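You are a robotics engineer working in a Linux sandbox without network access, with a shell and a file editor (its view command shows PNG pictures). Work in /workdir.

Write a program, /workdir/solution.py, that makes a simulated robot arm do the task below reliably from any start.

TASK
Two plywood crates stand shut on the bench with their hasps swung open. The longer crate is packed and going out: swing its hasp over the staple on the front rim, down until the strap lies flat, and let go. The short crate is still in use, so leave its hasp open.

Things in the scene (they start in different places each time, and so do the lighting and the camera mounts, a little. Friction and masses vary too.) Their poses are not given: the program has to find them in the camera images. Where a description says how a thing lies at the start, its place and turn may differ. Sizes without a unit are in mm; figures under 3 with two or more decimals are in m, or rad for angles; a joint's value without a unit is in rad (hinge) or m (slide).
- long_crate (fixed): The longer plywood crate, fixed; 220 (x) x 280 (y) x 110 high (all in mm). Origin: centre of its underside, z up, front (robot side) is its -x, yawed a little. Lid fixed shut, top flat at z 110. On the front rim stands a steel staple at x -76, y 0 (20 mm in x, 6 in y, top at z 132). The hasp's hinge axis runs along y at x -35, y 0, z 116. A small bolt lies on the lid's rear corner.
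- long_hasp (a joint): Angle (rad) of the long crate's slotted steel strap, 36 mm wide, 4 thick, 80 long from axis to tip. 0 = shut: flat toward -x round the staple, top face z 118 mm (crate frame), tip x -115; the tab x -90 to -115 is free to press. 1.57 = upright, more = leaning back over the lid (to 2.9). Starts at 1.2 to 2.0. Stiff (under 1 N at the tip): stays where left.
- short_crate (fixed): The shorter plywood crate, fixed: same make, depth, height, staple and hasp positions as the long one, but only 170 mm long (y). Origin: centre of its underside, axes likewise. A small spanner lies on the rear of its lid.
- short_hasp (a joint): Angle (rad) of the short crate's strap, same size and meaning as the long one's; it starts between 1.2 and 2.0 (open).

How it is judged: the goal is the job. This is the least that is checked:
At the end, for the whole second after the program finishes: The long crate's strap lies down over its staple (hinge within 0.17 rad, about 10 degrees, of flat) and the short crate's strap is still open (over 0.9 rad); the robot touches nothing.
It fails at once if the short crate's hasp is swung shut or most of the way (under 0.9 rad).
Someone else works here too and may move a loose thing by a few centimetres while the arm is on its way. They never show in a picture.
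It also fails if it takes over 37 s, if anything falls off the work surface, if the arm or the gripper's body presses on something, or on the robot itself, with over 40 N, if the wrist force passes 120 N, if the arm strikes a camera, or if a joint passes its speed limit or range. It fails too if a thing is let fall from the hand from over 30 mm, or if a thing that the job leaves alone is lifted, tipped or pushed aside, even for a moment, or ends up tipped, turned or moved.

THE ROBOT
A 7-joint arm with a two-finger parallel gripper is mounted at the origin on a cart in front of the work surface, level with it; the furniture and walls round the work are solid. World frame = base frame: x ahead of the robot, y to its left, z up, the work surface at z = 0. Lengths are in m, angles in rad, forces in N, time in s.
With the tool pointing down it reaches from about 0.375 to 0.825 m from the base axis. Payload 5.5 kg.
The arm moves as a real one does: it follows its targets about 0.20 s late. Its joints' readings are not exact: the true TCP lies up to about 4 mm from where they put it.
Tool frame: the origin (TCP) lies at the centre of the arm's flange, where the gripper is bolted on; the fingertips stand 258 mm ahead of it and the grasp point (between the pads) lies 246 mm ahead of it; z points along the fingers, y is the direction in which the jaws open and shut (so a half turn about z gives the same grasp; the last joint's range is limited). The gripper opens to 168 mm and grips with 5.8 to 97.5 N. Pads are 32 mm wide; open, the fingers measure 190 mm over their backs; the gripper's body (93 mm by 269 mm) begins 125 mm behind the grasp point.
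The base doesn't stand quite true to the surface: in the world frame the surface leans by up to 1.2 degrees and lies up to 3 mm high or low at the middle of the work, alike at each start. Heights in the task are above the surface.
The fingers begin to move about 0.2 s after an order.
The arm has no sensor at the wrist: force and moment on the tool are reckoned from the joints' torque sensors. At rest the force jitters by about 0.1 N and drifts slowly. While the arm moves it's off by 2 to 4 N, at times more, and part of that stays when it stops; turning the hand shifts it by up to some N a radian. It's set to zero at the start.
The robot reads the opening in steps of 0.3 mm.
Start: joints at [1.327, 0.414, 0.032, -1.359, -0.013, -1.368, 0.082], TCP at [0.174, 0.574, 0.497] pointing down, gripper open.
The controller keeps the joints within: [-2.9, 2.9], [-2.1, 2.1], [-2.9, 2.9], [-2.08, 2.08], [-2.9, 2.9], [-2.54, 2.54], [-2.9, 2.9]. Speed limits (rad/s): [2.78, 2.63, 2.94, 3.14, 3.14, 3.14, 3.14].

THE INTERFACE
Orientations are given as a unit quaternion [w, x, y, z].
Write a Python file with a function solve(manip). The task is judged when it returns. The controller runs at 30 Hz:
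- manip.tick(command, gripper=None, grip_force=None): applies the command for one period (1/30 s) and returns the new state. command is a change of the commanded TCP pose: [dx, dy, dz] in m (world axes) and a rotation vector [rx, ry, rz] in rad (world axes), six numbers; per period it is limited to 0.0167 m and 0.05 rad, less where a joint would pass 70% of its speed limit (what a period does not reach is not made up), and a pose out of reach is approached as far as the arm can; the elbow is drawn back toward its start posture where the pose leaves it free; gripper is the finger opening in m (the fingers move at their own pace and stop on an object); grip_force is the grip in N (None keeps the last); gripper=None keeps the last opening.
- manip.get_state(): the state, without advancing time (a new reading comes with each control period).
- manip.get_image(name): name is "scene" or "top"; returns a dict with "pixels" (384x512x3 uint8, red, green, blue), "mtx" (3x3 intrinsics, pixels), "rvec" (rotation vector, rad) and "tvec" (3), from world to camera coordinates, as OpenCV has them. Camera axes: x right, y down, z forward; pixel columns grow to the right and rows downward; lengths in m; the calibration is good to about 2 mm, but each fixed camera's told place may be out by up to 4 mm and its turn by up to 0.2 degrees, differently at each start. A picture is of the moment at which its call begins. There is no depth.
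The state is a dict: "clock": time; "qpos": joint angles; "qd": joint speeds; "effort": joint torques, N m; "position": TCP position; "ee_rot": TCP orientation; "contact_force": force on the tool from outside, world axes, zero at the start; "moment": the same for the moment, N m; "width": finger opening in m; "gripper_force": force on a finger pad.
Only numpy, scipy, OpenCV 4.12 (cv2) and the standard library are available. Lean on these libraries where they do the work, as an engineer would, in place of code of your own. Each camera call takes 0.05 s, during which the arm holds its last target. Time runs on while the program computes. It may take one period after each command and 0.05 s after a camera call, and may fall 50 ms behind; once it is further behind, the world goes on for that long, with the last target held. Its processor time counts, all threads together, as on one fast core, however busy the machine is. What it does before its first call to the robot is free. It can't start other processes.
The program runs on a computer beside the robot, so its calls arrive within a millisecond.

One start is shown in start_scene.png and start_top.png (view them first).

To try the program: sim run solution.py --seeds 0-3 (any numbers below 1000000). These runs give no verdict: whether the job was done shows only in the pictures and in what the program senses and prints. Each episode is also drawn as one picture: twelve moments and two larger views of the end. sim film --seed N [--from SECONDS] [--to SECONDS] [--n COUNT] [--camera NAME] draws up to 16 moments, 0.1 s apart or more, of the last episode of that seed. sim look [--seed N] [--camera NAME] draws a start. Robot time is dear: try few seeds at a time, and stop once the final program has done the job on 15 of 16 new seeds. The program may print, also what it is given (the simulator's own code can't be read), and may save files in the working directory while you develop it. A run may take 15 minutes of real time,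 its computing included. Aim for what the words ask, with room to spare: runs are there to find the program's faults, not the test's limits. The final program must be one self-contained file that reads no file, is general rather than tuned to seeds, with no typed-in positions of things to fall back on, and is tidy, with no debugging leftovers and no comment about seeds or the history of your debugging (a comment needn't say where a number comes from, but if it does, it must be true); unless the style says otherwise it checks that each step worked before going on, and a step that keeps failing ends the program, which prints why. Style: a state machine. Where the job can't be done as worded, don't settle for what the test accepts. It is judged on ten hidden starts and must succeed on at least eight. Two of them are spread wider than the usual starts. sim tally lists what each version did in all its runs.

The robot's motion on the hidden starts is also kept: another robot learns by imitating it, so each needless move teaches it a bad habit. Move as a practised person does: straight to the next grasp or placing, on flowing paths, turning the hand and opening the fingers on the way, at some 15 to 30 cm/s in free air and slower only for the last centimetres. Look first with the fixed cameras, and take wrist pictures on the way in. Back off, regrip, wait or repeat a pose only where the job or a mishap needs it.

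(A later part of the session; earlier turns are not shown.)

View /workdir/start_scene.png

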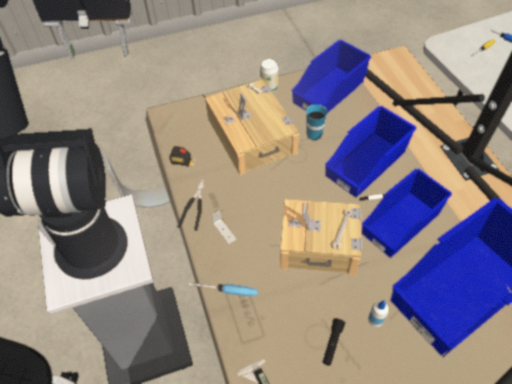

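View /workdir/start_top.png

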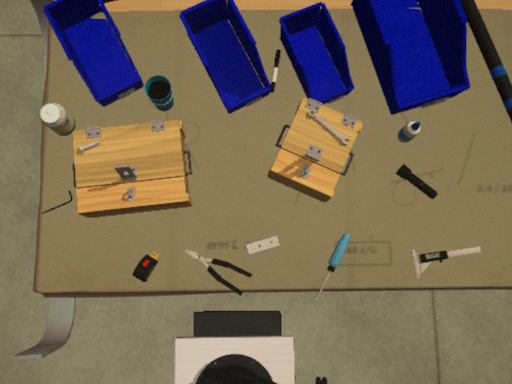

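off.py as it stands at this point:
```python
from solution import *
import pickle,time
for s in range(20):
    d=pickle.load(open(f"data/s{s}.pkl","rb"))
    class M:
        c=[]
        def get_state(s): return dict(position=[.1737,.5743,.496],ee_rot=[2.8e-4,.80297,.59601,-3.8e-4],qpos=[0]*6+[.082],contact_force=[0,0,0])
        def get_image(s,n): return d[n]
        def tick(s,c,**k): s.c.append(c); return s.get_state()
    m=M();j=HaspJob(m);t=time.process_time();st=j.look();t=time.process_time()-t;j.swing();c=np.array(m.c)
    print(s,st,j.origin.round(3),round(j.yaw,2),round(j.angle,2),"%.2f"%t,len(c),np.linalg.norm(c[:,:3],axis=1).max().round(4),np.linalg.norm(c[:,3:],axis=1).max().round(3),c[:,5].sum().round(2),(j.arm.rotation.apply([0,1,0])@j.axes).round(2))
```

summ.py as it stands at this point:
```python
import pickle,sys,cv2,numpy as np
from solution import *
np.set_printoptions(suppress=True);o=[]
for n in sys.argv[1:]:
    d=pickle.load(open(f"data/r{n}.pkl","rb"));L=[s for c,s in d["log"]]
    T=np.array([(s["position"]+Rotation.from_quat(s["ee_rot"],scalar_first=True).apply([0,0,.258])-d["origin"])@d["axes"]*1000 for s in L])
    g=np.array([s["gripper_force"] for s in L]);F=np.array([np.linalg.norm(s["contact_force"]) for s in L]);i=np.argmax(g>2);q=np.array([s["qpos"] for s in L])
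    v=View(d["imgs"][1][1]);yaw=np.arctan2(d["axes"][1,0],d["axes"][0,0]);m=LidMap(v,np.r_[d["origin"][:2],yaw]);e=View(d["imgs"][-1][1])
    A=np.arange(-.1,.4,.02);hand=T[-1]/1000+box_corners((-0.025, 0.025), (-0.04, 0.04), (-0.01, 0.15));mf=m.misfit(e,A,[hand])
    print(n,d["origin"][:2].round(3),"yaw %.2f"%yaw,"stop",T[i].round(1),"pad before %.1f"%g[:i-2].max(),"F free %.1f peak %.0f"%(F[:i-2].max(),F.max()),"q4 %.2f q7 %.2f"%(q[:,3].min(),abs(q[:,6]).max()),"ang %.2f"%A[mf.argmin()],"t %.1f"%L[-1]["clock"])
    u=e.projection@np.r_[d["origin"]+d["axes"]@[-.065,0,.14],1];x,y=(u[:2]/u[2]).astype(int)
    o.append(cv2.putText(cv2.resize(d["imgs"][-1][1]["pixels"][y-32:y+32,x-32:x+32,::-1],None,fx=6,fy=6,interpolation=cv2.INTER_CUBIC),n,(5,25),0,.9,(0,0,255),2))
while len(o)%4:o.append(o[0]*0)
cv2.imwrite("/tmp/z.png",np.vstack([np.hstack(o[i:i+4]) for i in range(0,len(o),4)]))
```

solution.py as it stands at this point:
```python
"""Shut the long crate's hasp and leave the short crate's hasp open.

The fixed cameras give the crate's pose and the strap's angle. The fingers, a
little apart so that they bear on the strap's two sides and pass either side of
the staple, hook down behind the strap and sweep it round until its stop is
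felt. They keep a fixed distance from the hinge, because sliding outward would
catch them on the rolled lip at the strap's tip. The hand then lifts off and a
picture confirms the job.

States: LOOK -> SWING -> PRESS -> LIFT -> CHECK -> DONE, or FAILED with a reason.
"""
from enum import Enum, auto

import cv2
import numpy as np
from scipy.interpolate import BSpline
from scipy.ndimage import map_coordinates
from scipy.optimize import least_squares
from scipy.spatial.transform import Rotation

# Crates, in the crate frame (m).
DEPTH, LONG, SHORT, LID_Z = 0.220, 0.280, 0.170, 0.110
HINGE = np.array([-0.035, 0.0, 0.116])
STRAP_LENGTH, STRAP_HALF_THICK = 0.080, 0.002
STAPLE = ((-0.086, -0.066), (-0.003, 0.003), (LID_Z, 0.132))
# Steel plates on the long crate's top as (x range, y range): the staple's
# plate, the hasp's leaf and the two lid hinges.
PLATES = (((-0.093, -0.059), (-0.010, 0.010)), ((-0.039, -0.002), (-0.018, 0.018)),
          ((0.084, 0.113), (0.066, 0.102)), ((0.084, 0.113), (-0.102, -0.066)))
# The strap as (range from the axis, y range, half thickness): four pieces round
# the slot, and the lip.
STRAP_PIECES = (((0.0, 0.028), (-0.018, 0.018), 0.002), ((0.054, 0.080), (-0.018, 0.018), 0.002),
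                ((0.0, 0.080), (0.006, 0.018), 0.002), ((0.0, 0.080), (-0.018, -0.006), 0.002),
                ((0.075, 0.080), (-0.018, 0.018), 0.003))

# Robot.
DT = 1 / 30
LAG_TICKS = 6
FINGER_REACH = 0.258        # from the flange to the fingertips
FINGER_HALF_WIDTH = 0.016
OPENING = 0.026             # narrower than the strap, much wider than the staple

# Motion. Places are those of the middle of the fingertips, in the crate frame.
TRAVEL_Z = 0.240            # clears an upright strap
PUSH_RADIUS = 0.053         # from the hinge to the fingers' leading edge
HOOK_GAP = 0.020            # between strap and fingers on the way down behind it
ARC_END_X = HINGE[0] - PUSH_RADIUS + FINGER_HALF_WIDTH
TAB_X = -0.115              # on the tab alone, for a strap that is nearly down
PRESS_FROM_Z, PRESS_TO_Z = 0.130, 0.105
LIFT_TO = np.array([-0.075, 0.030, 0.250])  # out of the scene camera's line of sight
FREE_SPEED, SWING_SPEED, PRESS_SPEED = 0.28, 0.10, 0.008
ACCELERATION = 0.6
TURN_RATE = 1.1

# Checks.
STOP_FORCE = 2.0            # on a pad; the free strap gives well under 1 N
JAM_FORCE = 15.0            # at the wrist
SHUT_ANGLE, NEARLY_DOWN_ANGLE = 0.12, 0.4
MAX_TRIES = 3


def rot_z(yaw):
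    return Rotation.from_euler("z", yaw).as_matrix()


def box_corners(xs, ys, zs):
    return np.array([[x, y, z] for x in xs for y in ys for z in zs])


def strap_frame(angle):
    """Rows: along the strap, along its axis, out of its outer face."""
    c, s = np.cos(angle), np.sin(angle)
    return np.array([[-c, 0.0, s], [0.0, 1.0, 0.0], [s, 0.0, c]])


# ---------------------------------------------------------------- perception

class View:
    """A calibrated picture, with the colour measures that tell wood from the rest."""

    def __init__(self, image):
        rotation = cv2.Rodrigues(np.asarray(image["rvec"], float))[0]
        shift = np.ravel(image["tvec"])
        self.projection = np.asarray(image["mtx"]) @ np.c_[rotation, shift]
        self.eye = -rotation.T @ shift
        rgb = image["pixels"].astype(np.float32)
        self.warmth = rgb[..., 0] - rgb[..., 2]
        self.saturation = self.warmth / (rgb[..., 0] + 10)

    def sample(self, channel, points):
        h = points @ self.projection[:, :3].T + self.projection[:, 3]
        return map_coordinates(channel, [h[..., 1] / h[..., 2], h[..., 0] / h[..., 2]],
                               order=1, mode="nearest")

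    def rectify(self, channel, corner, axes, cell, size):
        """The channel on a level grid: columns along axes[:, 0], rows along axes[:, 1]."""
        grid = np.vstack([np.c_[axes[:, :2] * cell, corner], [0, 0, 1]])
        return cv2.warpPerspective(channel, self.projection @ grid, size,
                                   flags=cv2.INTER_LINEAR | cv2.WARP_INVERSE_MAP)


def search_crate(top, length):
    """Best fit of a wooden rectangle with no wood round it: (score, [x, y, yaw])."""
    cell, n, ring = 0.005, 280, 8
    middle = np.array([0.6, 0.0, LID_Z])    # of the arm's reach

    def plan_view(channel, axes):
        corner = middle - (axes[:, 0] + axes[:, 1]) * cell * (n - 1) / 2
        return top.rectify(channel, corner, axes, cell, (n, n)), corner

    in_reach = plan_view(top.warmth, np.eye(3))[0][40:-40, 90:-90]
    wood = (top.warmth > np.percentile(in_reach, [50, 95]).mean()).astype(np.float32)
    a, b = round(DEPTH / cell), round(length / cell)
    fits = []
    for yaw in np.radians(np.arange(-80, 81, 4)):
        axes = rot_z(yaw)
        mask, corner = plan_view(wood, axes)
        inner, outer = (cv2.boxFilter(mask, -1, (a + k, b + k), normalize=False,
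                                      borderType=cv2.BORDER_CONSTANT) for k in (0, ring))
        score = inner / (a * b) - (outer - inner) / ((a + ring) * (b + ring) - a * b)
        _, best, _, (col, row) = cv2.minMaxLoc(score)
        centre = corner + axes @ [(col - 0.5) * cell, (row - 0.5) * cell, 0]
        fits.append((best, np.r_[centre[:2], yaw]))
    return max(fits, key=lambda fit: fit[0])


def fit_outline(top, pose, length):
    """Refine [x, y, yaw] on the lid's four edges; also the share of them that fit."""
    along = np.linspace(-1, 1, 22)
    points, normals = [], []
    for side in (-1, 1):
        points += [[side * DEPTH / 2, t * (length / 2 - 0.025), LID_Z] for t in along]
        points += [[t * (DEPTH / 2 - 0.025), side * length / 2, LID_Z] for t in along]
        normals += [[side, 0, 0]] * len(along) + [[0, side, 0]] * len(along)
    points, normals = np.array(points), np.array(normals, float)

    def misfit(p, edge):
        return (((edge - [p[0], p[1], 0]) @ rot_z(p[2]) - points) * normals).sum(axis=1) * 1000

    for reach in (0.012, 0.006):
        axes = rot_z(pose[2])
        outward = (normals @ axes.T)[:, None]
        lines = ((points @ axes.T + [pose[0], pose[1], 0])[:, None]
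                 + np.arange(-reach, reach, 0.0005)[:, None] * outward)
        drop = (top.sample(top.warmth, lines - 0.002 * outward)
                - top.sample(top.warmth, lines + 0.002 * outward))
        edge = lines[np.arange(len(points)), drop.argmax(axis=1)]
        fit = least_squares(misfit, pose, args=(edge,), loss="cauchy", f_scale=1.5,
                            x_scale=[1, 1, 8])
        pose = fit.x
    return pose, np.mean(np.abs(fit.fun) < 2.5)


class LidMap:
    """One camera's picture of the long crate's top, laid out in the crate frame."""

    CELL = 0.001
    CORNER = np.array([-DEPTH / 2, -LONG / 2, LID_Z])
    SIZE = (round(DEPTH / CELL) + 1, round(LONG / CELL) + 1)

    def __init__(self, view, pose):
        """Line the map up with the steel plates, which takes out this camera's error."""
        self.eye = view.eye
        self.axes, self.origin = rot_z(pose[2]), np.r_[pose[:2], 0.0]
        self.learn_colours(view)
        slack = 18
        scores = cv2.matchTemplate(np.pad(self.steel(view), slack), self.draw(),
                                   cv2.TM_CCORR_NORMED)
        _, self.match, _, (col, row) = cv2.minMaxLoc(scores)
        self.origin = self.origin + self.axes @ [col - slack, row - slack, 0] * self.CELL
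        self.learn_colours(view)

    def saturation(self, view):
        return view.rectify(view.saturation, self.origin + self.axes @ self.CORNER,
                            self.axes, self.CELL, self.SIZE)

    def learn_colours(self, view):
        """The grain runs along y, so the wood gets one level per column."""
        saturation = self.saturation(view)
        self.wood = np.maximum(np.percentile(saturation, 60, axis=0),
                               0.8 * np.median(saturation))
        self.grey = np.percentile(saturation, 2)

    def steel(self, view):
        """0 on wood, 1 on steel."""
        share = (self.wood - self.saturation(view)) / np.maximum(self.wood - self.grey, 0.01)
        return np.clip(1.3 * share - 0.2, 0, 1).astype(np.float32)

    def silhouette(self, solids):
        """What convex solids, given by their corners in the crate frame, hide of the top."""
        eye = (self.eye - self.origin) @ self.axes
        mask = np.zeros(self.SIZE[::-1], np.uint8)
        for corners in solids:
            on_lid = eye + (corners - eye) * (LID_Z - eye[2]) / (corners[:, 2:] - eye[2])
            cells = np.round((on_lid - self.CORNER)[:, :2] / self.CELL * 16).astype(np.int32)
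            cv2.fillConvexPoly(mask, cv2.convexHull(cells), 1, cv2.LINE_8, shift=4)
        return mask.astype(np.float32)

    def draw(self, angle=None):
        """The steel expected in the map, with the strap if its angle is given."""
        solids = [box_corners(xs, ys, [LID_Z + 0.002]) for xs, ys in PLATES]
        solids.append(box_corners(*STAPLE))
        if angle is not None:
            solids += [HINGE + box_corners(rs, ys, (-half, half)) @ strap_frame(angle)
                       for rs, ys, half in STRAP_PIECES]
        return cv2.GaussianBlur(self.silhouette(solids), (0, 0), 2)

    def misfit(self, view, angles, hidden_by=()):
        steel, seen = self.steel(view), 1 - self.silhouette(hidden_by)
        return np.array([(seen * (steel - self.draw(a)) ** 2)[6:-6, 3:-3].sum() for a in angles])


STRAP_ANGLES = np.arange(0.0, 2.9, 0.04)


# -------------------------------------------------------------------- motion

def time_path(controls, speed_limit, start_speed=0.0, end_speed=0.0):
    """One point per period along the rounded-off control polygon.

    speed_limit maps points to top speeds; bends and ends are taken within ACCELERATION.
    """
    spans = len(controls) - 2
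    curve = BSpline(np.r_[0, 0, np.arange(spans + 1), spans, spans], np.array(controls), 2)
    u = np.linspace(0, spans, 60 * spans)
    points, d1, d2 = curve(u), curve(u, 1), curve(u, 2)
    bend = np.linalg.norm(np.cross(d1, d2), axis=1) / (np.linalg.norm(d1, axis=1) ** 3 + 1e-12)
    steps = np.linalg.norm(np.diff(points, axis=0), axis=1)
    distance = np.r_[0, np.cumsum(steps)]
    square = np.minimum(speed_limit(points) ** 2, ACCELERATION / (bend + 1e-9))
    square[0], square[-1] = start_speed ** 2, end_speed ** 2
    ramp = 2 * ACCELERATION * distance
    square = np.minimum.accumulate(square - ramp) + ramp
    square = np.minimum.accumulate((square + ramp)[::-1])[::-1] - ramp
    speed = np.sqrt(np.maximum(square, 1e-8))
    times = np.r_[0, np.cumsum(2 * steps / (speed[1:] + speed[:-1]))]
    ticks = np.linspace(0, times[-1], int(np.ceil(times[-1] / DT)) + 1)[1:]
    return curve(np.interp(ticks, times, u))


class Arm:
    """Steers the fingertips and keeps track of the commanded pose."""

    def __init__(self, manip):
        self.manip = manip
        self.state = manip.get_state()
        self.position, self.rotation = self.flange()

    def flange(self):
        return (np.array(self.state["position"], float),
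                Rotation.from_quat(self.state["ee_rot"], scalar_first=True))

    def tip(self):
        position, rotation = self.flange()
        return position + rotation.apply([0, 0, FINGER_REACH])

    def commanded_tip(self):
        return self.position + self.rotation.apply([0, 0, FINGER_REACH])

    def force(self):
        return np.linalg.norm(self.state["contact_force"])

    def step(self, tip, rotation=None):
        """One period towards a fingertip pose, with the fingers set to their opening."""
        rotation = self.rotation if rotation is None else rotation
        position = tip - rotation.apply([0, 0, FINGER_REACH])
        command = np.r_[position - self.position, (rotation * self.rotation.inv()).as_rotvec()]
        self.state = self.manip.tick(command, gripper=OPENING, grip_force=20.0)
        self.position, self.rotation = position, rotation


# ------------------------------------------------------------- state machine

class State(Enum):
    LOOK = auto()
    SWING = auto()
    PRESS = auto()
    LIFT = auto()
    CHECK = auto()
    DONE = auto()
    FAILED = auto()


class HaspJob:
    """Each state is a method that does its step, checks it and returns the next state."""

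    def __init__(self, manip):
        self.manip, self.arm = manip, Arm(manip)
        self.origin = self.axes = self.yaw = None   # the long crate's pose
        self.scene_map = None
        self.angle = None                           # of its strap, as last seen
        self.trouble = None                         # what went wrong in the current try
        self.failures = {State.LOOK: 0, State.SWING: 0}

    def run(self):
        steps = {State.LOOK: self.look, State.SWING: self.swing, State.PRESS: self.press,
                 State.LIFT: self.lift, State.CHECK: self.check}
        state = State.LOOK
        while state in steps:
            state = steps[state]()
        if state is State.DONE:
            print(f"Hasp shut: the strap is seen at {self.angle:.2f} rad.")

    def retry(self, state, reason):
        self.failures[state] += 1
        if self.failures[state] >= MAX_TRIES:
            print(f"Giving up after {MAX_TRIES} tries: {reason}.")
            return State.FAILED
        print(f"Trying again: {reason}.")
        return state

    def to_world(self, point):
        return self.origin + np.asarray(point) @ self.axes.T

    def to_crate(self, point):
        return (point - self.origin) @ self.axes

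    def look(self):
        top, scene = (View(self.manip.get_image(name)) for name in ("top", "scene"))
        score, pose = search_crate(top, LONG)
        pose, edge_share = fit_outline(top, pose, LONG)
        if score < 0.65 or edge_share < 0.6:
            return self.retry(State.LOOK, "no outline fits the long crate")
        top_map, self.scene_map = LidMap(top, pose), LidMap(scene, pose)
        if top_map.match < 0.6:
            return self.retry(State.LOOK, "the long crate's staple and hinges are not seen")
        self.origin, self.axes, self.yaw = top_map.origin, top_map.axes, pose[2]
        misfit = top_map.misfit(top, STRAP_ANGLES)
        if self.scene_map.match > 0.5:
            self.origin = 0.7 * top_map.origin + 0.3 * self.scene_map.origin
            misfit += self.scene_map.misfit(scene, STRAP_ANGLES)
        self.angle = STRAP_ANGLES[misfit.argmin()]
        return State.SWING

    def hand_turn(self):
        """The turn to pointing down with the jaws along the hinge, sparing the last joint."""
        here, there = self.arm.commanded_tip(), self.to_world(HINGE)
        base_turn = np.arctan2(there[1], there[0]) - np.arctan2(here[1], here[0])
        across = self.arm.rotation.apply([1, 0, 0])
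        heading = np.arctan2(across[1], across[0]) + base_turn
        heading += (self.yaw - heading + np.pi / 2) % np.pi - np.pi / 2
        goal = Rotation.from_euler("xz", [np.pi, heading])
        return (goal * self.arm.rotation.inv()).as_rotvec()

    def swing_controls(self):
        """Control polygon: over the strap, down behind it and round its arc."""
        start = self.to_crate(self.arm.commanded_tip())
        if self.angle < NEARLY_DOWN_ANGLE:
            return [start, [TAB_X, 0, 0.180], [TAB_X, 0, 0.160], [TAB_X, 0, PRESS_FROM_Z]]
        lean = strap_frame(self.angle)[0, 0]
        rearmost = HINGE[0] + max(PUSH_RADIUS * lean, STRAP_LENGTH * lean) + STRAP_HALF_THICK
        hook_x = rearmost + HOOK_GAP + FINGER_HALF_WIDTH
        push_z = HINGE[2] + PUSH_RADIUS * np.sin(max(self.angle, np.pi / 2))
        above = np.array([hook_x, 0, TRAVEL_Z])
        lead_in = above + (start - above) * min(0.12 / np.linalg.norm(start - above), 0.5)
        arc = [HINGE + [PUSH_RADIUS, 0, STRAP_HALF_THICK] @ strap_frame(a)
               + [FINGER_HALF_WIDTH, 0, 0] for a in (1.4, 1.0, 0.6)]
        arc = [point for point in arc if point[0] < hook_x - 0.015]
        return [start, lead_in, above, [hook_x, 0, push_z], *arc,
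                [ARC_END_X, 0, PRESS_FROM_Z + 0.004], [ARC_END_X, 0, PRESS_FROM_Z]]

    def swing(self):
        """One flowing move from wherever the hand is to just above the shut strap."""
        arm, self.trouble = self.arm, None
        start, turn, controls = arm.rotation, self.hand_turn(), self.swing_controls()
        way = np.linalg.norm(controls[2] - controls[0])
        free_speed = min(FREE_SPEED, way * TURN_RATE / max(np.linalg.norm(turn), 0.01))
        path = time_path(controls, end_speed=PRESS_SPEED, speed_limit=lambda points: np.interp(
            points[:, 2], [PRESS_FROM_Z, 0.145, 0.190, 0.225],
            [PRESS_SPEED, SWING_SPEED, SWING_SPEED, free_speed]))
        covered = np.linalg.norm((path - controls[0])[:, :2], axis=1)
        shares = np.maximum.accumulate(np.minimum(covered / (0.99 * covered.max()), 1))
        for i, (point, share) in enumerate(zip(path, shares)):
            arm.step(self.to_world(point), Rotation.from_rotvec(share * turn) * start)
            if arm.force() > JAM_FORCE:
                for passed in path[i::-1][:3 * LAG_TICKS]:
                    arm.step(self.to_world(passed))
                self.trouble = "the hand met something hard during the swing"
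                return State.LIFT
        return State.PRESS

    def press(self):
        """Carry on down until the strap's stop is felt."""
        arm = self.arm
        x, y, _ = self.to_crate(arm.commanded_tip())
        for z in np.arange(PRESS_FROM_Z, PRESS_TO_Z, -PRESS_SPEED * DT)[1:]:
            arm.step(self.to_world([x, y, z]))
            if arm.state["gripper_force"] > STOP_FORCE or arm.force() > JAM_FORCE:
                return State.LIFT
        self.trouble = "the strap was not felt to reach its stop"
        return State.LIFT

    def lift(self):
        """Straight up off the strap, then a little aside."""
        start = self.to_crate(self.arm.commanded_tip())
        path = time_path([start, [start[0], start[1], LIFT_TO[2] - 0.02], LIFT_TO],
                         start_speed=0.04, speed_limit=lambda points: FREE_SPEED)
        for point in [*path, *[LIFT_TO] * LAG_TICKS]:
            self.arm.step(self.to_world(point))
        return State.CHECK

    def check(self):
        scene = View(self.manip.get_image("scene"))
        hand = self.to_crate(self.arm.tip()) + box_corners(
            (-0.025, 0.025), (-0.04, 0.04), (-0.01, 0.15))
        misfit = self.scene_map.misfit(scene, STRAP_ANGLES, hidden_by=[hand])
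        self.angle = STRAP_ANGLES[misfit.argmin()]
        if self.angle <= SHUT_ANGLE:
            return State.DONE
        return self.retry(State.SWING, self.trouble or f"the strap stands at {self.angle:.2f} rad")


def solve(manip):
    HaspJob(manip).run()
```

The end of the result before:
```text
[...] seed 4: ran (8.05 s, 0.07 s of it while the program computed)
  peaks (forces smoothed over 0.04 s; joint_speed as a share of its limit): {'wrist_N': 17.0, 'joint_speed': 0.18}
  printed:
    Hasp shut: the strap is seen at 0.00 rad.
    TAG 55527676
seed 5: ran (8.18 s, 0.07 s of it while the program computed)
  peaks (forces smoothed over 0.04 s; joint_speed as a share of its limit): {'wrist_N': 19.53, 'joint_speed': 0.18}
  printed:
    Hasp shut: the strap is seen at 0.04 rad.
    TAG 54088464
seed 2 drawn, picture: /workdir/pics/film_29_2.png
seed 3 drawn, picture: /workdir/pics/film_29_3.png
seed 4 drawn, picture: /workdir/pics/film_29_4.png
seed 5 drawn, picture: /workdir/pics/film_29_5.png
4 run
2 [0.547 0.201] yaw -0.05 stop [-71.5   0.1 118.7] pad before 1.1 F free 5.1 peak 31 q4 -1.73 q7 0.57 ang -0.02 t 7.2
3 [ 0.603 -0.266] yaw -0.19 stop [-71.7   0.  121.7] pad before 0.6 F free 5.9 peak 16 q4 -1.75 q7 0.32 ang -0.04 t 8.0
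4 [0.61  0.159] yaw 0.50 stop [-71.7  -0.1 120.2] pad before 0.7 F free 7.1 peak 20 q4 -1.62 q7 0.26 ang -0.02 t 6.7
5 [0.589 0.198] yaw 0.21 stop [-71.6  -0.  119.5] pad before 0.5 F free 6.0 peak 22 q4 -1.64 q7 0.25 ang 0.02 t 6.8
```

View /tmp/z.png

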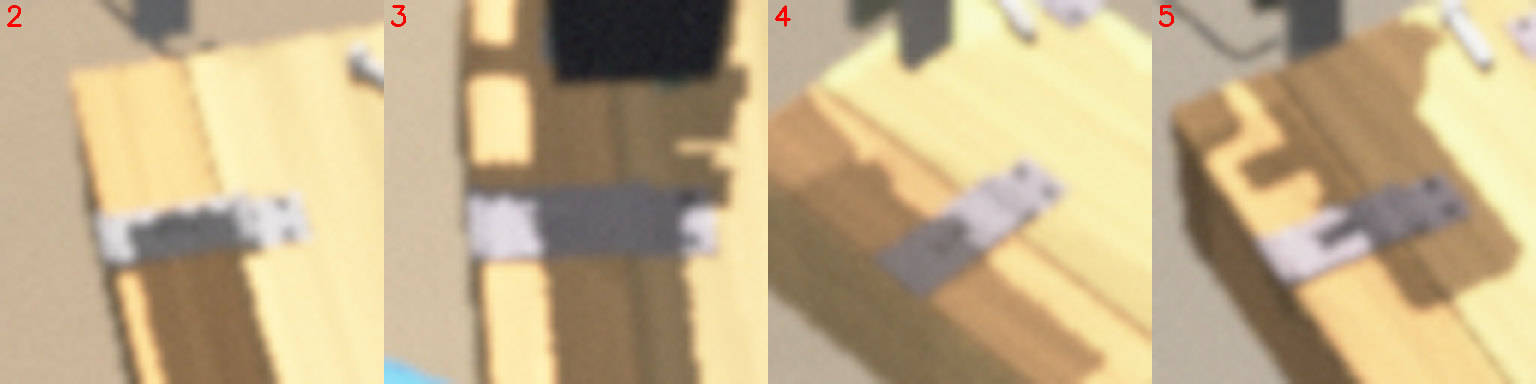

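```bash
cd /workdir; python3 - <<'E'
s=open("solution.py").read()
def rep(a,b):
    global s
    assert s.count(a)==1,a
    s=s.replace(a,b)
rep("0.130, 0.105","0.127, 0.105")
rep("FREE_SPEED, SWING_SPEED, PRESS_SPEED = 0.28, 0.10, 0.008","FREE_SPEED, SWING_SPEED, STAPLE_SPEED, PRESS_SPEED = 0.28, 0.11, 0.025, 0.008")
rep('''[PRESS_FROM_Z, 0.145, 0.190, 0.225],
            [PRESS_SPEED, SWING_SPEED,''','''[PRESS_FROM_Z, 0.137, 0.148, 0.190, 0.225],
            [PRESS_SPEED, STAPLE_SPEED, SWING_SPEED,''')
rep("[ARC_END_X, 0, PRESS_FROM_Z + 0.004]","[ARC_END_X, 0, PRESS_FROM_Z + 0.005]")
rep('''STOP_FORCE = 2.0            # on a pad; the free strap gives well under 1 N
JAM_FORCE = 15.0            # at the wrist''','''STOP_FORCE, JAM_FORCE = 2.0, 4.0    # on a pad; the free strap gives about 1 N at most
WRIST_FORCE = 20.0''')
rep('''    def force(self):
        return np.linalg.norm(self.state["contact_force"])''','''    def resisted(self, pad_force):
        return (self.state["gripper_force"] > pad_force
                or np.linalg.norm(self.state["contact_force"]) > WRIST_FORCE)''')
rep('arm.state["gripper_force"] > STOP_FORCE or arm.force() > JAM_FORCE','arm.resisted(STOP_FORCE)')
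rep('arm.force() > JAM_FORCE','arm.resisted(JAM_FORCE)')
rep('''        hand = self.to_crate(self.arm.tip()) + box_corners(
            (-0.025, 0.025), (-0.04, 0.04), (-0.01, 0.15))
        misfit = self.scene_map.misfit(scene, STRAP_ANGLES, hidden_by=[hand])''','''        tip = self.to_crate(self.arm.tip())
        hand = [tip + box_corners(*box) for box in HAND_BOXES]
        misfit = self.scene_map.misfit(scene, STRAP_ANGLES, hidden_by=hand)''')
rep('''
# Motion. Places''','''# Boxes round the fingers and the gripper's body, from the fingertips, in crate axes.
HAND_BOXES = (((-0.025, 0.025), (-0.040, 0.040), (-0.010, 0.140)),
              ((-0.055, 0.055), (-0.142, 0.142), (0.130, 0.230)))

# Motion. Places''')
rep('''    def check(self):
''','''    def check(self):
        """Read the strap's angle from the scene camera, which sees under the hand."""
''')
rep('''    def look(self):
''','''    def look(self):
        """Find the long crate and the angle of its strap."""
''')
rep('''STRAP_ANGLES = np.arange(0.0, 2.9, 0.04)


''','')
rep("MAX_TRIES = 3","STRAP_ANGLES = np.arange(0.0, 2.9, 0.04)\nMAX_TRIES = 3")
rep("DEPTH, LONG, SHORT, LID_Z = 0.220, 0.280, 0.170, 0.110","DEPTH, LENGTH, LID_Z = 0.220, 0.280, 0.110")
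rep("# Crates, in the crate frame (m).","# The long crate, in its own frame (m).")
rep("def search_crate(top, length):","def search_crate(top):");rep("def fit_outline(top, pose, length):","def fit_outline(top, pose):")
rep("search_crate(top, LONG)","search_crate(top)");rep("pose, LONG)","pose)")
rep("Best fit of a wooden rectangle with no wood round it: (score, [x, y, yaw]).","Best fit of a lid of the long size with no wood round it: (score, [x, y, yaw]).")
import re
s=re.sub(r"\blength\b","LENGTH",s);s=re.sub(r"\bLONG\b","LENGTH",s)
open("solution.py","w").write(s)
E
cat > inj.sh <<'E'
cat solution.py > trial.py; cat >> trial.py <<P
_look=HaspJob.look
def look(self):
    r=_look(self); self.origin=self.origin+self.axes@np.array([$2])/1000; return r
HaspJob.look=look
P
cat wrap.txt >> trial.py; sim run trial.py --seeds $1 | tee run.log
mv data/t*.pkl data/r$1.pkl
E
bash inj.sh 6 0,15,0; bash inj.sh 8 -8,-6,0;  bash inj.sh 14 8,6,-4; python3 summ.py 6 8 14
```

View /tmp/z.png

```text
seed 6: ran (11.07 s, 0.07 s of it while the program computed)
  peaks (forces smoothed over 0.04 s; joint_speed as a share of its limit): {'wrist_N': 34.31, 'joint_speed': 0.19}
  printed:
    Trying again: the hand met something hard during the swing.
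    Hasp shut: the strap is seen at 0.00 rad.
    TAG 52705111
seed 6 drawn, picture: /workdir/pics/film_30_6.png
1 run
seed 8: ran (9.28 s, 0.07 s of it while the program computed)
  peaks (forces smoothed over 0.04 s; joint_speed as a share of its limit): {'wrist_N': 13.3, 'joint_speed': 0.22}
  printed:
    Hasp shut: the strap is seen at 0.00 rad.
    TAG 54315747
seed 8 drawn, picture: /workdir/pics/film_31_8.png
1 run
seed 14: ran (10.77 s, 0.07 s of it while the program computed)
  peaks (forces smoothed over 0.04 s; joint_speed as a share of its limit): {'wrist_N': 38.14, 'joint_speed': 0.21}
  printed:
    Trying again: the hand met something hard during the swing.
    Hasp shut: the strap is seen at 0.00 rad.
    TAG 55102606
seed 14 drawn, picture: /workdir/pics/film_32_14.png
1 run
6 [0.573 0.234] yaw -0.08 stop [-71.2   1.8 132.6] pad before 0.5 F free 7.3 peak 37 q4 -1.74 q7 0.64 ang 0.00 t 9.7
8 [ 0.625 -0.179] yaw 0.18 stop [-71.8   0.  121.6] pad before 1.2 F free 7.2 peak 15 q4 -1.67 q7 0.50 ang 0.00 t 7.9
14 [ 0.66  -0.092] yaw 0.37 stop [-67.5   0.3 137.7] pad before 1.0 F free 4.7 peak 38 q4 -1.65 q7 0.56 ang 0.00 t 9.4
```

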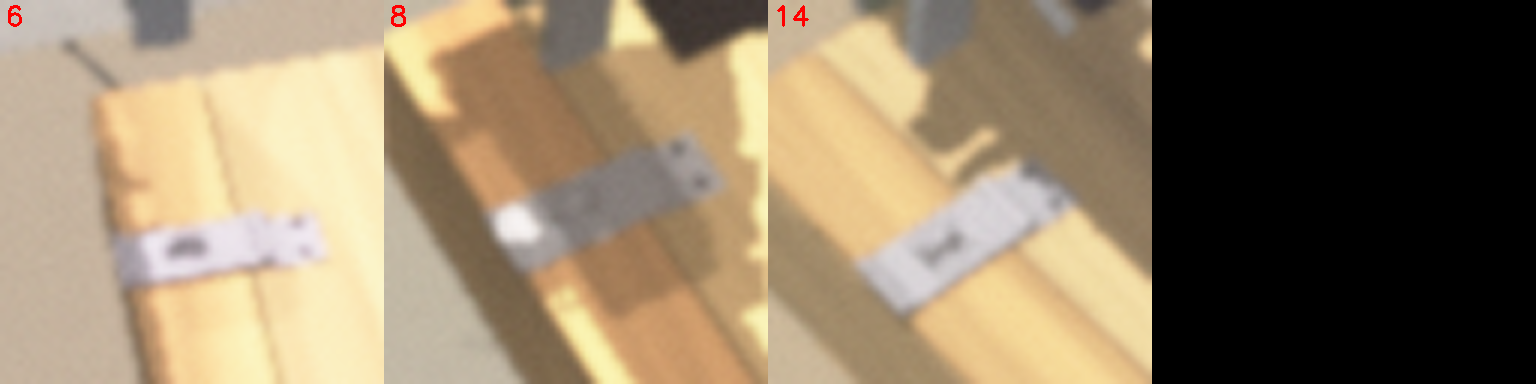

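```bash
cd /workdir; sed -i 's/OPENING = 0.026/OPENING = 0.028/' solution.py
for s in $(seq 100 159); do sim look --seed $s --camera top >/dev/null; done
cat > stress.py <<'E'
from solution import *
import pickle
def per(t,sc=None):
    top=View(t);score,p=search_crate(top);p,e=fit_outline(top,p);m=LidMap(top,p);mf=m.misfit(top,STRAP_ANGLES);sm=0;o=m.origin
    if sc is not None:
        v=View(sc);n=LidMap(v,p);sm=n.match
        if sm>.5: mf+=n.misfit(v,STRAP_ANGLES);o=.7*o+.3*n.origin
    return np.array([*o[:2],p[2],STRAP_ANGLES[mf.argmin()],score,e,m.match,sm])
np.set_printoptions(suppress=True,precision=3,linewidth=150)
D=[pickle.load(open(f"data/s{s}.pkl","rb")) for s in range(20)]
B=np.array([per(d["top"],d["scene"]) for d in D]);print("base min",B[:,4:].min(0))
for g in([.55]*3,[1.2]*3,[1.4]*3,[1.15,1,.8],[.88,1,1.15],[1.1,1.2,1.35]):
    f=lambda im:{**im,"pixels":np.clip(im["pixels"]*np.array(g),0,255).astype(np.uint8)}
    R=np.array([per(f(d["top"]),f(d["scene"])) for d in D]);e=abs(R-B)[:,:4]
    print(g,"maxerr",e.max(0),"bad",(e[:,:2].max(1)>.004).sum(),(e[:,3]>.2).sum(),"min",R[:,4:].min(0))
R=np.array([per({**D[0]["top"],"pixels":cv2.imread(f"pics/look_{s}.png")[...,::-1]}) for s in range(100,160)])
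print("looks min",R.min(0),"\nmax",R.max(0))
E
python3 stress.py
```

```text
base min [0.815 0.875 0.859 0.73 ]
[0.55, 0.55, 0.55] maxerr [0.    0.001 0.001 0.   ] bad 0 0 min [0.811 0.875 0.859 0.73 ]
[1.2, 1.2, 1.2] maxerr [0.    0.001 0.002 0.24 ] bad 0 1 min [0.746 0.875 0.859 0.667]
[1.4, 1.4, 1.4] maxerr [0.05  0.044 0.564 0.52 ] bad 2 3 min [0.353 0.42  0.215 0.245]
[1.15, 1, 0.8] maxerr [0.    0.001 0.002 0.24 ] bad 0 2 min [0.828 0.875 0.861 0.712]
[0.88, 1, 1.15] maxerr [0.    0.001 0.002 0.04 ] bad 0 0 min [0.465 0.818 0.855 0.723]
[1.1, 1.2, 1.35] maxerr [0.001 0.001 0.001 0.04 ] bad 0 0 min [0.572 0.852 0.852 0.643]
[ WARN:0@14.633] global loadsave.cpp:275 findDecoder imread_('pics/look_100.png'): can't open/read file: check file path/integrity
Traceback (most recent call last):
  File "/workdir/stress.py", line 16, in <module>
    R=np.array([per({**D[0]["top"],"pixels":cv2.imread(f"pics/look_{s}.png")[...,::-1]}) for s in range(100,160)])
                                            ~~~~~~~~~~~~~~~~~~~~~~~~~~~~~~~~^^^^^^^^^^
TypeError: 'NoneType' object is not subscriptable
```

```bash
cd /workdir; sim look --seed 100 --camera top; ls pics | tr '\n' ' '
```

```text
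picture: /workdir/pics/look_75.png
film_23_1.png film_24_1.png film_25_1.png film_29_2.png film_29_3.png film_29_4.png film_29_5.png film_30_6.png film_31_8.png film_32_14.png look_1.png look_10.png look_11.png look_12.png look_13.png look_14.png look_15.png look_16.png look_17.png look_18.png look_19.png look_2.png look_20.png look_21.png look_22.png look_23.png look_24.png look_25.png look_26.png look_27.png look_28.png look_29.png look_3.png look_30.png look_31.png look_32.png look_33.png look_34.png look_35.png look_36.png look_37.png look_38.png look_39.png look_4.png look_40.png look_41.png look_42.png look_43.png look_44.png look_45.png look_46.png look_47.png look_48.png look_49.png look_5.png look_50.png look_51.png look_52.png look_53.png look_54.png look_55.png look_56.png look_57.png look_58.png look_59.png look_6.png look_60.png look_61.png look_62.png look_63.png look_64.png look_65.png look_66.png look_67.png look_68.png look_69.png look_7.png look_70.png look_71.png look_72.png look_73.png look_74.png look_75.png look_8.png look_9.png part_0_0.png part_1_15.png part_2_18.png part_3_9.png part_4_8.png part_5_2.png part_6_9.png part_7_8.png
```

```bash
cd /workdir; sed -i 's/range(100,160)/range(15,75)/' stress.py; python3 stress.py | tail -2
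python3 - <<'E'
s=open("solution.py").read()
def rep(a,b):
    global s
    assert s.count(a)==1,a
    s=s.replace(a,b)
rep('''        self.warmth = rgb[..., 0] - rgb[..., 2]
        self.saturation = self.warmth / (rgb[..., 0] + 10)''','''        red, blue = rgb[..., 0], rgb[..., 2]
        self.warmth = red - 0.6 * blue                  # plywood against the bench
        self.saturation = (red - blue) / (red + 10)     # plywood against steel''')
rep("misfit += self.scene_map.misfit(scene, STRAP_ANGLES)","misfit += 0.3 * self.scene_map.misfit(scene, STRAP_ANGLES)")
open("solution.py","w").write(s)
E
sed -i 's/mf+=n.misfit/mf+=.3*n.misfit/' stress.py; python3 stress.py; python3 off.py | cut -c1-60
```

```text
looks min [ 0.487 -0.256 -1.457  1.24   0.481  0.364  0.034  0.   ] 
max [0.676 0.303 0.775 2.    0.891 0.977 0.933 0.   ]
base min [0.814 0.875 0.862 0.733]
[0.55, 0.55, 0.55] maxerr [0.    0.    0.001 0.   ] bad 0 0 min [0.816 0.875 0.862 0.733]
[1.2, 1.2, 1.2] maxerr [0.    0.    0.001 0.04 ] bad 0 0 min [0.822 0.875 0.864 0.667]
[1.4, 1.4, 1.4] maxerr [0.001 0.002 0.003 0.16 ] bad 0 0 min [0.633 0.818 0.857 0.273]
[1.15, 1, 0.8] maxerr [0.    0.001 0.002 0.04 ] bad 0 0 min [0.79  0.875 0.862 0.713]
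[0.88, 1, 1.15] maxerr [0.    0.001 0.001 0.   ] bad 0 0 min [0.826 0.875 0.861 0.727]
[1.1, 1.2, 1.35] maxerr [0.    0.001 0.001 0.   ] bad 0 0 min [0.827 0.875 0.857 0.646]
looks min [ 0.488 -0.256 -1.284  1.24   0.466  0.42   0.05   0.   ] 
max [0.677 0.306 0.774 2.    0.889 0.955 0.933 0.   ]
Traceback (most recent call last):
  File "/workdir/off.py", line 10, in <module>
    m=M();j=HaspJob(m);t=time.process_time();st=j.look();t=time.process_time()-t;j.swing();c=np.array(m.c)
                                                                                 ~~~~~~~^^
  File "/workdir/solution.py", line 379, in swing
    if arm.resisted(JAM_FORCE):
       ~~~~~~~~~~~~^^^^^^^^^^^
  File "/workdir/solution.py", line 263, in resisted
    return (self.state["gripper_force"] > pad_force
            ~~~~~~~~~~^^^^^^^^^^^^^^^^^
KeyError: 'gripper_force'
```

```bash
cd /workdir; sed -i 's/contact_force=\[0,0,0\]/contact_force=[0,0,0],gripper_force=0/' off.py; cat >> stress.py <<'E'
k=np.argsort(R[:,4])[:4];print(k+15,R[k]);k2=[R[:,0].argmin(),R[:,2].argmax()];print(np.array(k2)+15,R[k2])
I=[cv2.imread(f"pics/look_{i+15}.png") for i in [*k,*k2]]
cv2.imwrite("/tmp/z.png",np.vstack([np.hstack(I[:3]),np.hstack(I[3:])]))
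E
python3 stress.py | tail -7
```

View /tmp/z.png

```text
max [0.677 0.306 0.774 2.    0.889 0.955 0.933 0.   ]
[69 26 66 21] [[ 0.591 -0.198 -1.284  1.4    0.466  0.42   0.184  0.   ]
 [ 0.547  0.306 -1.2    1.76   0.556  0.455  0.05   0.   ]
 [ 0.548 -0.179  0.09   1.72   0.594  0.784  0.914  0.   ]
 [ 0.587 -0.096 -0.015  1.24   0.645  0.807  0.908  0.   ]]
[18 55] [[ 0.488 -0.191  0.151  1.56   0.872  0.545  0.899  0.   ]
 [ 0.613 -0.07   0.774  1.84   0.817  0.932  0.91   0.   ]]
```

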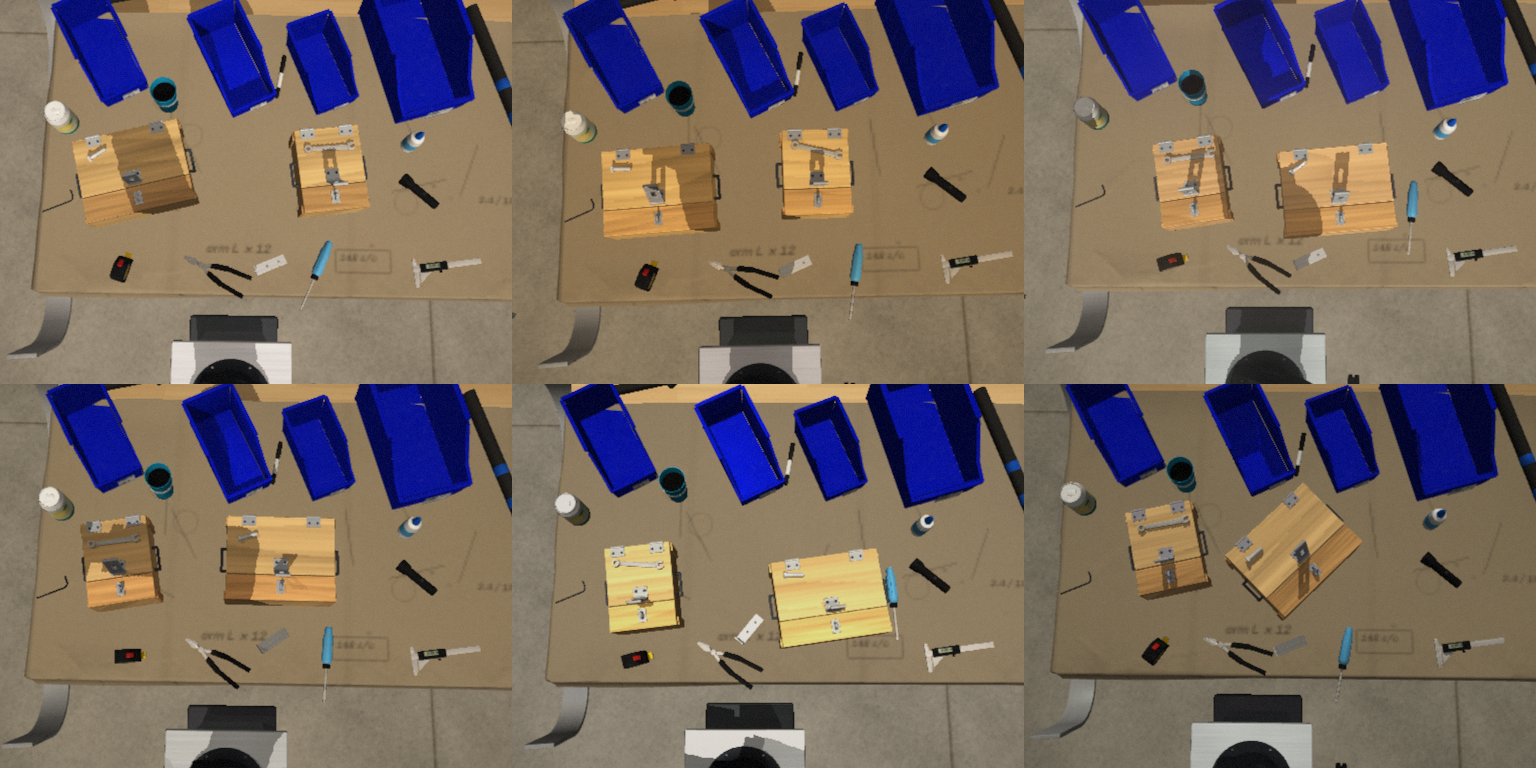

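```bash
cd /workdir; python3 - <<'E'
import cv2,numpy as np
o=[]
for i in(69,26,66,21,18,4,8,10,13):
    a=cv2.imread(f"pics/look_{i}.png").astype(np.float32);a=cv2.GaussianBlur(a,(0,0),.7)
    s=(a[...,2]-a[...,0])/(a[...,2]+10);o.append(np.clip(s*380,0,255).astype(np.uint8))
cv2.imwrite("/tmp/z.png",np.vstack([np.hstack(o[i:i+3]) for i in(0,3,6)]))
E
```

View /tmp/z.png

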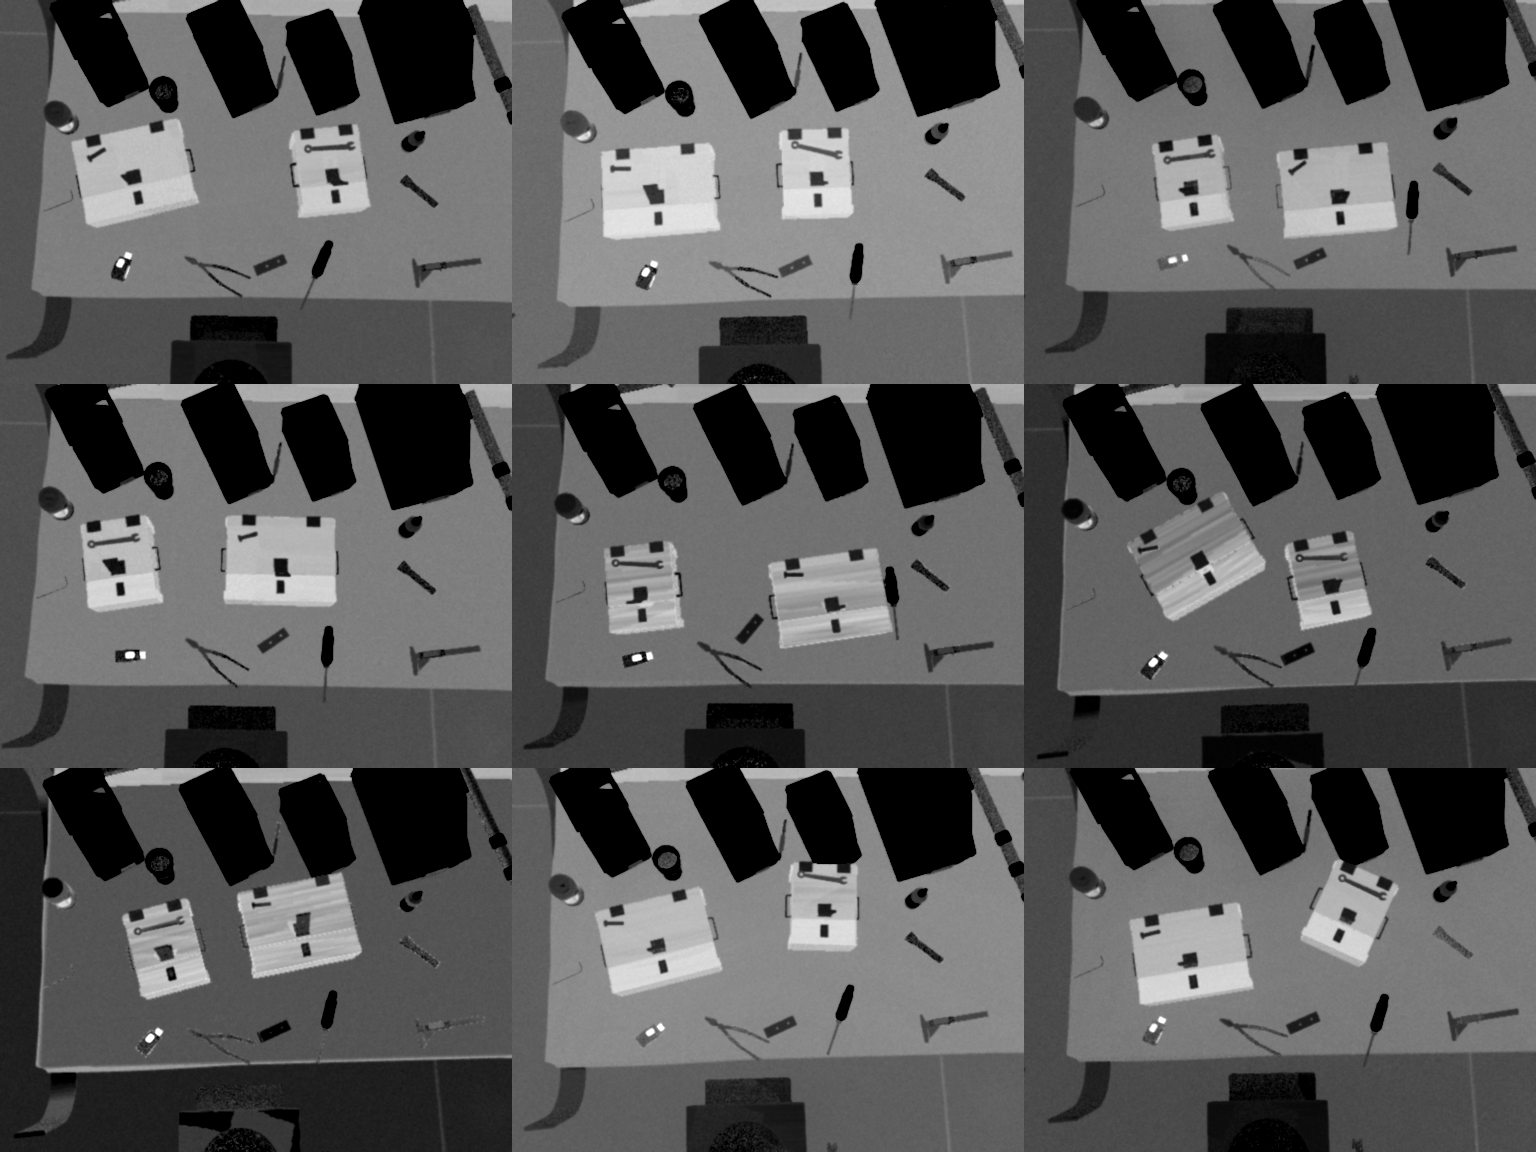

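```bash
cd /workdir; cp solution.py prev.py; python3 - <<'E'
s=open("solution.py").read()
def rep(a,b):
    global s
    assert s.count(a)==1,a
    s=s.replace(a,b)
def between(a,b,new):
    global s
    i=s.index(a);j=s.index(b,i);s=s[:i]+new+s[j:]
rep("from scipy.ndimage import map_coordinates\nfrom scipy.optimize import least_squares\n","")
between("        self.warmth =","    def rectify",'''        self.warmth = red - 0.6 * blue                  # high on wood in bright light
        self.saturation = (red - blue) / (red + 10)     # high on wood, in shadow too

''')
between("    in_reach =","    a, b =",'''    def in_reach(channel):
        return plan_view(channel, np.eye(3))[0][40:-40, 90:-90]

    wood = ((top.warmth > 1.5 * np.median(in_reach(top.warmth)))
            | (top.saturation > np.median(in_reach(top.saturation)) + 0.08)).astype(np.float32)
''')
rep("(score, [x, y, yaw])","(score, origin, yaw)")
rep("fits.append((best, np.r_[centre[:2], yaw]))","fits.append((best, np.r_[centre[:2], 0.0], yaw))")
between("def fit_outline","class LidMap","")
between("    def __init__(self, view, pose):","    def learn_colours",'''    def __init__(self, view, origin, yaw):
        self.eye, self.origin, self.yaw = view.eye, origin, yaw
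        self.learn_colours(view)

    @property
    def axes(self):
        return rot_z(self.yaw)

    def align(self, view, turns=(0.0,), angle=None):
        """Shift and turn the map until its steel fits the model; returns the fit, 0 to 1."""
        slack, model, yaw, fits = 25, self.draw(angle), self.yaw, []
        for turn in turns:
            self.yaw = yaw + turn
            scores = cv2.matchTemplate(np.pad(self.steel(view), slack), model, cv2.TM_CCORR_NORMED)
            _, best, _, (col, row) = cv2.minMaxLoc(scores)
            shift = self.axes @ [col - slack, row - slack, 0] * self.CELL
            fits.append((best, self.origin + shift, self.yaw))
        match, self.origin, self.yaw = max(fits, key=lambda fit: fit[0])
        self.learn_colours(view)
        return match

    def saturation(self, view):
        return view.rectify(view.saturation, self.origin + self.axes @ self.CORNER,
                            self.axes, self.CELL, self.SIZE)

''')
rep("cv2.fillConvexPoly(mask, cv2.convexHull(cells), 1,","cv2.fillConvexPoly(mask, cv2.convexHull(cells), 1,")
between("        score, pose = search_crate","        return State.SWING",'''        score, origin, yaw = search_crate(top)
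        if score < 0.5:
            return self.retry(State.LOOK, "nothing has the long crate's outline")
        top_map = LidMap(top, origin, yaw)
        top_map.align(top, turns=np.linspace(-0.15, 0.15, 7))
        if top_map.align(top, turns=np.linspace(-0.04, 0.04, 9)) < 0.65:
            return self.retry(State.LOOK, "the long crate's staple and hinges are not seen")
        misfit = top_map.misfit(top, STRAP_ANGLES)
        # Each camera has its own error, so each map is aligned by itself.
        self.scene_map = LidMap(scene, top_map.origin, top_map.yaw)
        scene_weight = 0.3 if self.scene_map.align(scene) > 0.5 else 0.0
        misfit += scene_weight * self.scene_map.misfit(scene, STRAP_ANGLES)
        self.angle = STRAP_ANGLES[misfit.argmin()]
        top_map.align(top, angle=self.angle)
        self.scene_map.align(scene, angle=self.angle)
        self.origin = top_map.origin + scene_weight * (self.scene_map.origin - top_map.origin)
        self.axes, self.yaw = top_map.axes, top_map.yaw
''')
open("solution.py","w").write(s)
E
sed -i 's/m=LidMap(v,np.r_\[d\["origin"\]\[:2\],yaw\])/m=LidMap(v,d["origin"],yaw);m.align(v)/' summ.py
cat > stress.py <<'E'
from solution import *
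import pickle,prev,time,glob
def per(t,sc=None):
    top=View(t);score,o,y=search_crate(top);m=LidMap(top,o,y);m.align(top,np.linspace(-.15,.15,7));k=m.align(top,np.linspace(-.04,.04,9));mf=m.misfit(top,STRAP_ANGLES);sm=0
    if sc is not None:
        v=View(sc);n=LidMap(v,m.origin,m.yaw);sm=n.align(v)
        if sm>.5: mf+=.3*n.misfit(v,STRAP_ANGLES)
    a=STRAP_ANGLES[mf.argmin()];k2=m.align(top,angle=a)
    return np.array([*m.origin[:2],m.yaw,a,score,k,k2,sm,np.linalg.norm(o-m.origin),abs(y-m.yaw)])
np.set_printoptions(suppress=True,precision=3,linewidth=170)
D=[pickle.load(open(f"data/s{s}.pkl","rb")) for s in range(20)]
t=time.process_time();B=np.array([per(d["top"],d["scene"]) for d in D]);print("base min",B[:,4:8].min(0),(time.process_time()-t)/20)
O=np.array([prev.fit_outline(prev.View(d["top"]),B[i,:3])[0] for i,d in enumerate(D)]);print("vs outline",(B[:,:3]-O).mean(0),abs(B[:,:3]-O).max(0))
for g in([.55]*3,[1.2]*3,[1.4]*3,[1.15,1,.8],[.88,1,1.15],[1.1,1.2,1.35]):
    f=lambda im:{**im,"pixels":np.clip(im["pixels"]*np.array(g),0,255).astype(np.uint8)}
    R=np.array([per(f(d["top"]),f(d["scene"])) for d in D]);e=abs(R-B)[:,:4]
    print(g,"maxerr",e.max(0),"min",R[:,4:8].min(0))
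N=len(glob.glob("pics/look*"))
R=np.array([per({**D[0]["top"],"pixels":cv2.imread(f"pics/look_{s}.png")[...,::-1]}) for s in range(15,N+1)])
print(len(R),"looks min",R.min(0),"\nmax",R.max(0))
k=[*np.argsort(R[:,4])[:3],*np.argsort(R[:,5])[:3]];print(np.array(k)+15,R[k])
I=[cv2.imread(f"pics/look_{i+15}.png") for i in k]
cv2.imwrite("/tmp/z.png",np.vstack([np.hstack(I[:3]),np.hstack(I[3:])]))
E
for s in $(seq 160 259); do sim look --seed $s --camera top >/dev/null; done; python3 stress.py
```

View /tmp/z.png

```text
base min [0.654 0.854 0.908 0.741] 0.13958688945
vs outline [-0.001 -0.     0.   ] [0.002 0.001 0.006]
[0.55, 0.55, 0.55] maxerr [0.001 0.    0.01  0.04 ] min [0.658 0.857 0.91  0.731]
[1.2, 1.2, 1.2] maxerr [0.001 0.    0.    0.04 ] min [0.652 0.863 0.907 0.667]
[1.4, 1.4, 1.4] maxerr [0.152 0.559 1.585 1.48 ] min [0.293 0.218 0.217 0.218]
[1.15, 1, 0.8] maxerr [0.001 0.    0.01  0.04 ] min [0.701 0.856 0.912 0.712]
[0.88, 1, 1.15] maxerr [0.001 0.001 0.    0.04 ] min [0.64  0.855 0.904 0.725]
[1.1, 1.2, 1.35] maxerr [0.001 0.001 0.    0.04 ] min [0.643 0.851 0.905 0.644]
161 looks min [ 0.487 -0.262 -0.539  1.24   0.643  0.821  0.852  0.     0.     0.   ] 
max [0.679 0.315 0.868 2.    0.877 0.929 0.943 0.    0.017 0.04 ]
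[172 169 115  32 152  50] [[ 0.61   0.315  0.179  1.28   0.643  0.881  0.911  0.     0.017  0.03 ]
 [ 0.652  0.24  -0.03   1.8    0.645  0.855  0.91   0.     0.015  0.04 ]
 [ 0.59   0.306  0.289  1.4    0.654  0.908  0.916  0.     0.015  0.01 ]
 [ 0.544  0.224  0.14   1.96   0.849  0.821  0.901  0.     0.008  0.   ]
 [ 0.668 -0.192  0.409  1.96   0.798  0.823  0.896  0.     0.005  0.01 ]
 [ 0.626 -0.209  0.15   2.     0.806  0.828  0.913  0.     0.007  0.01 ]]
```

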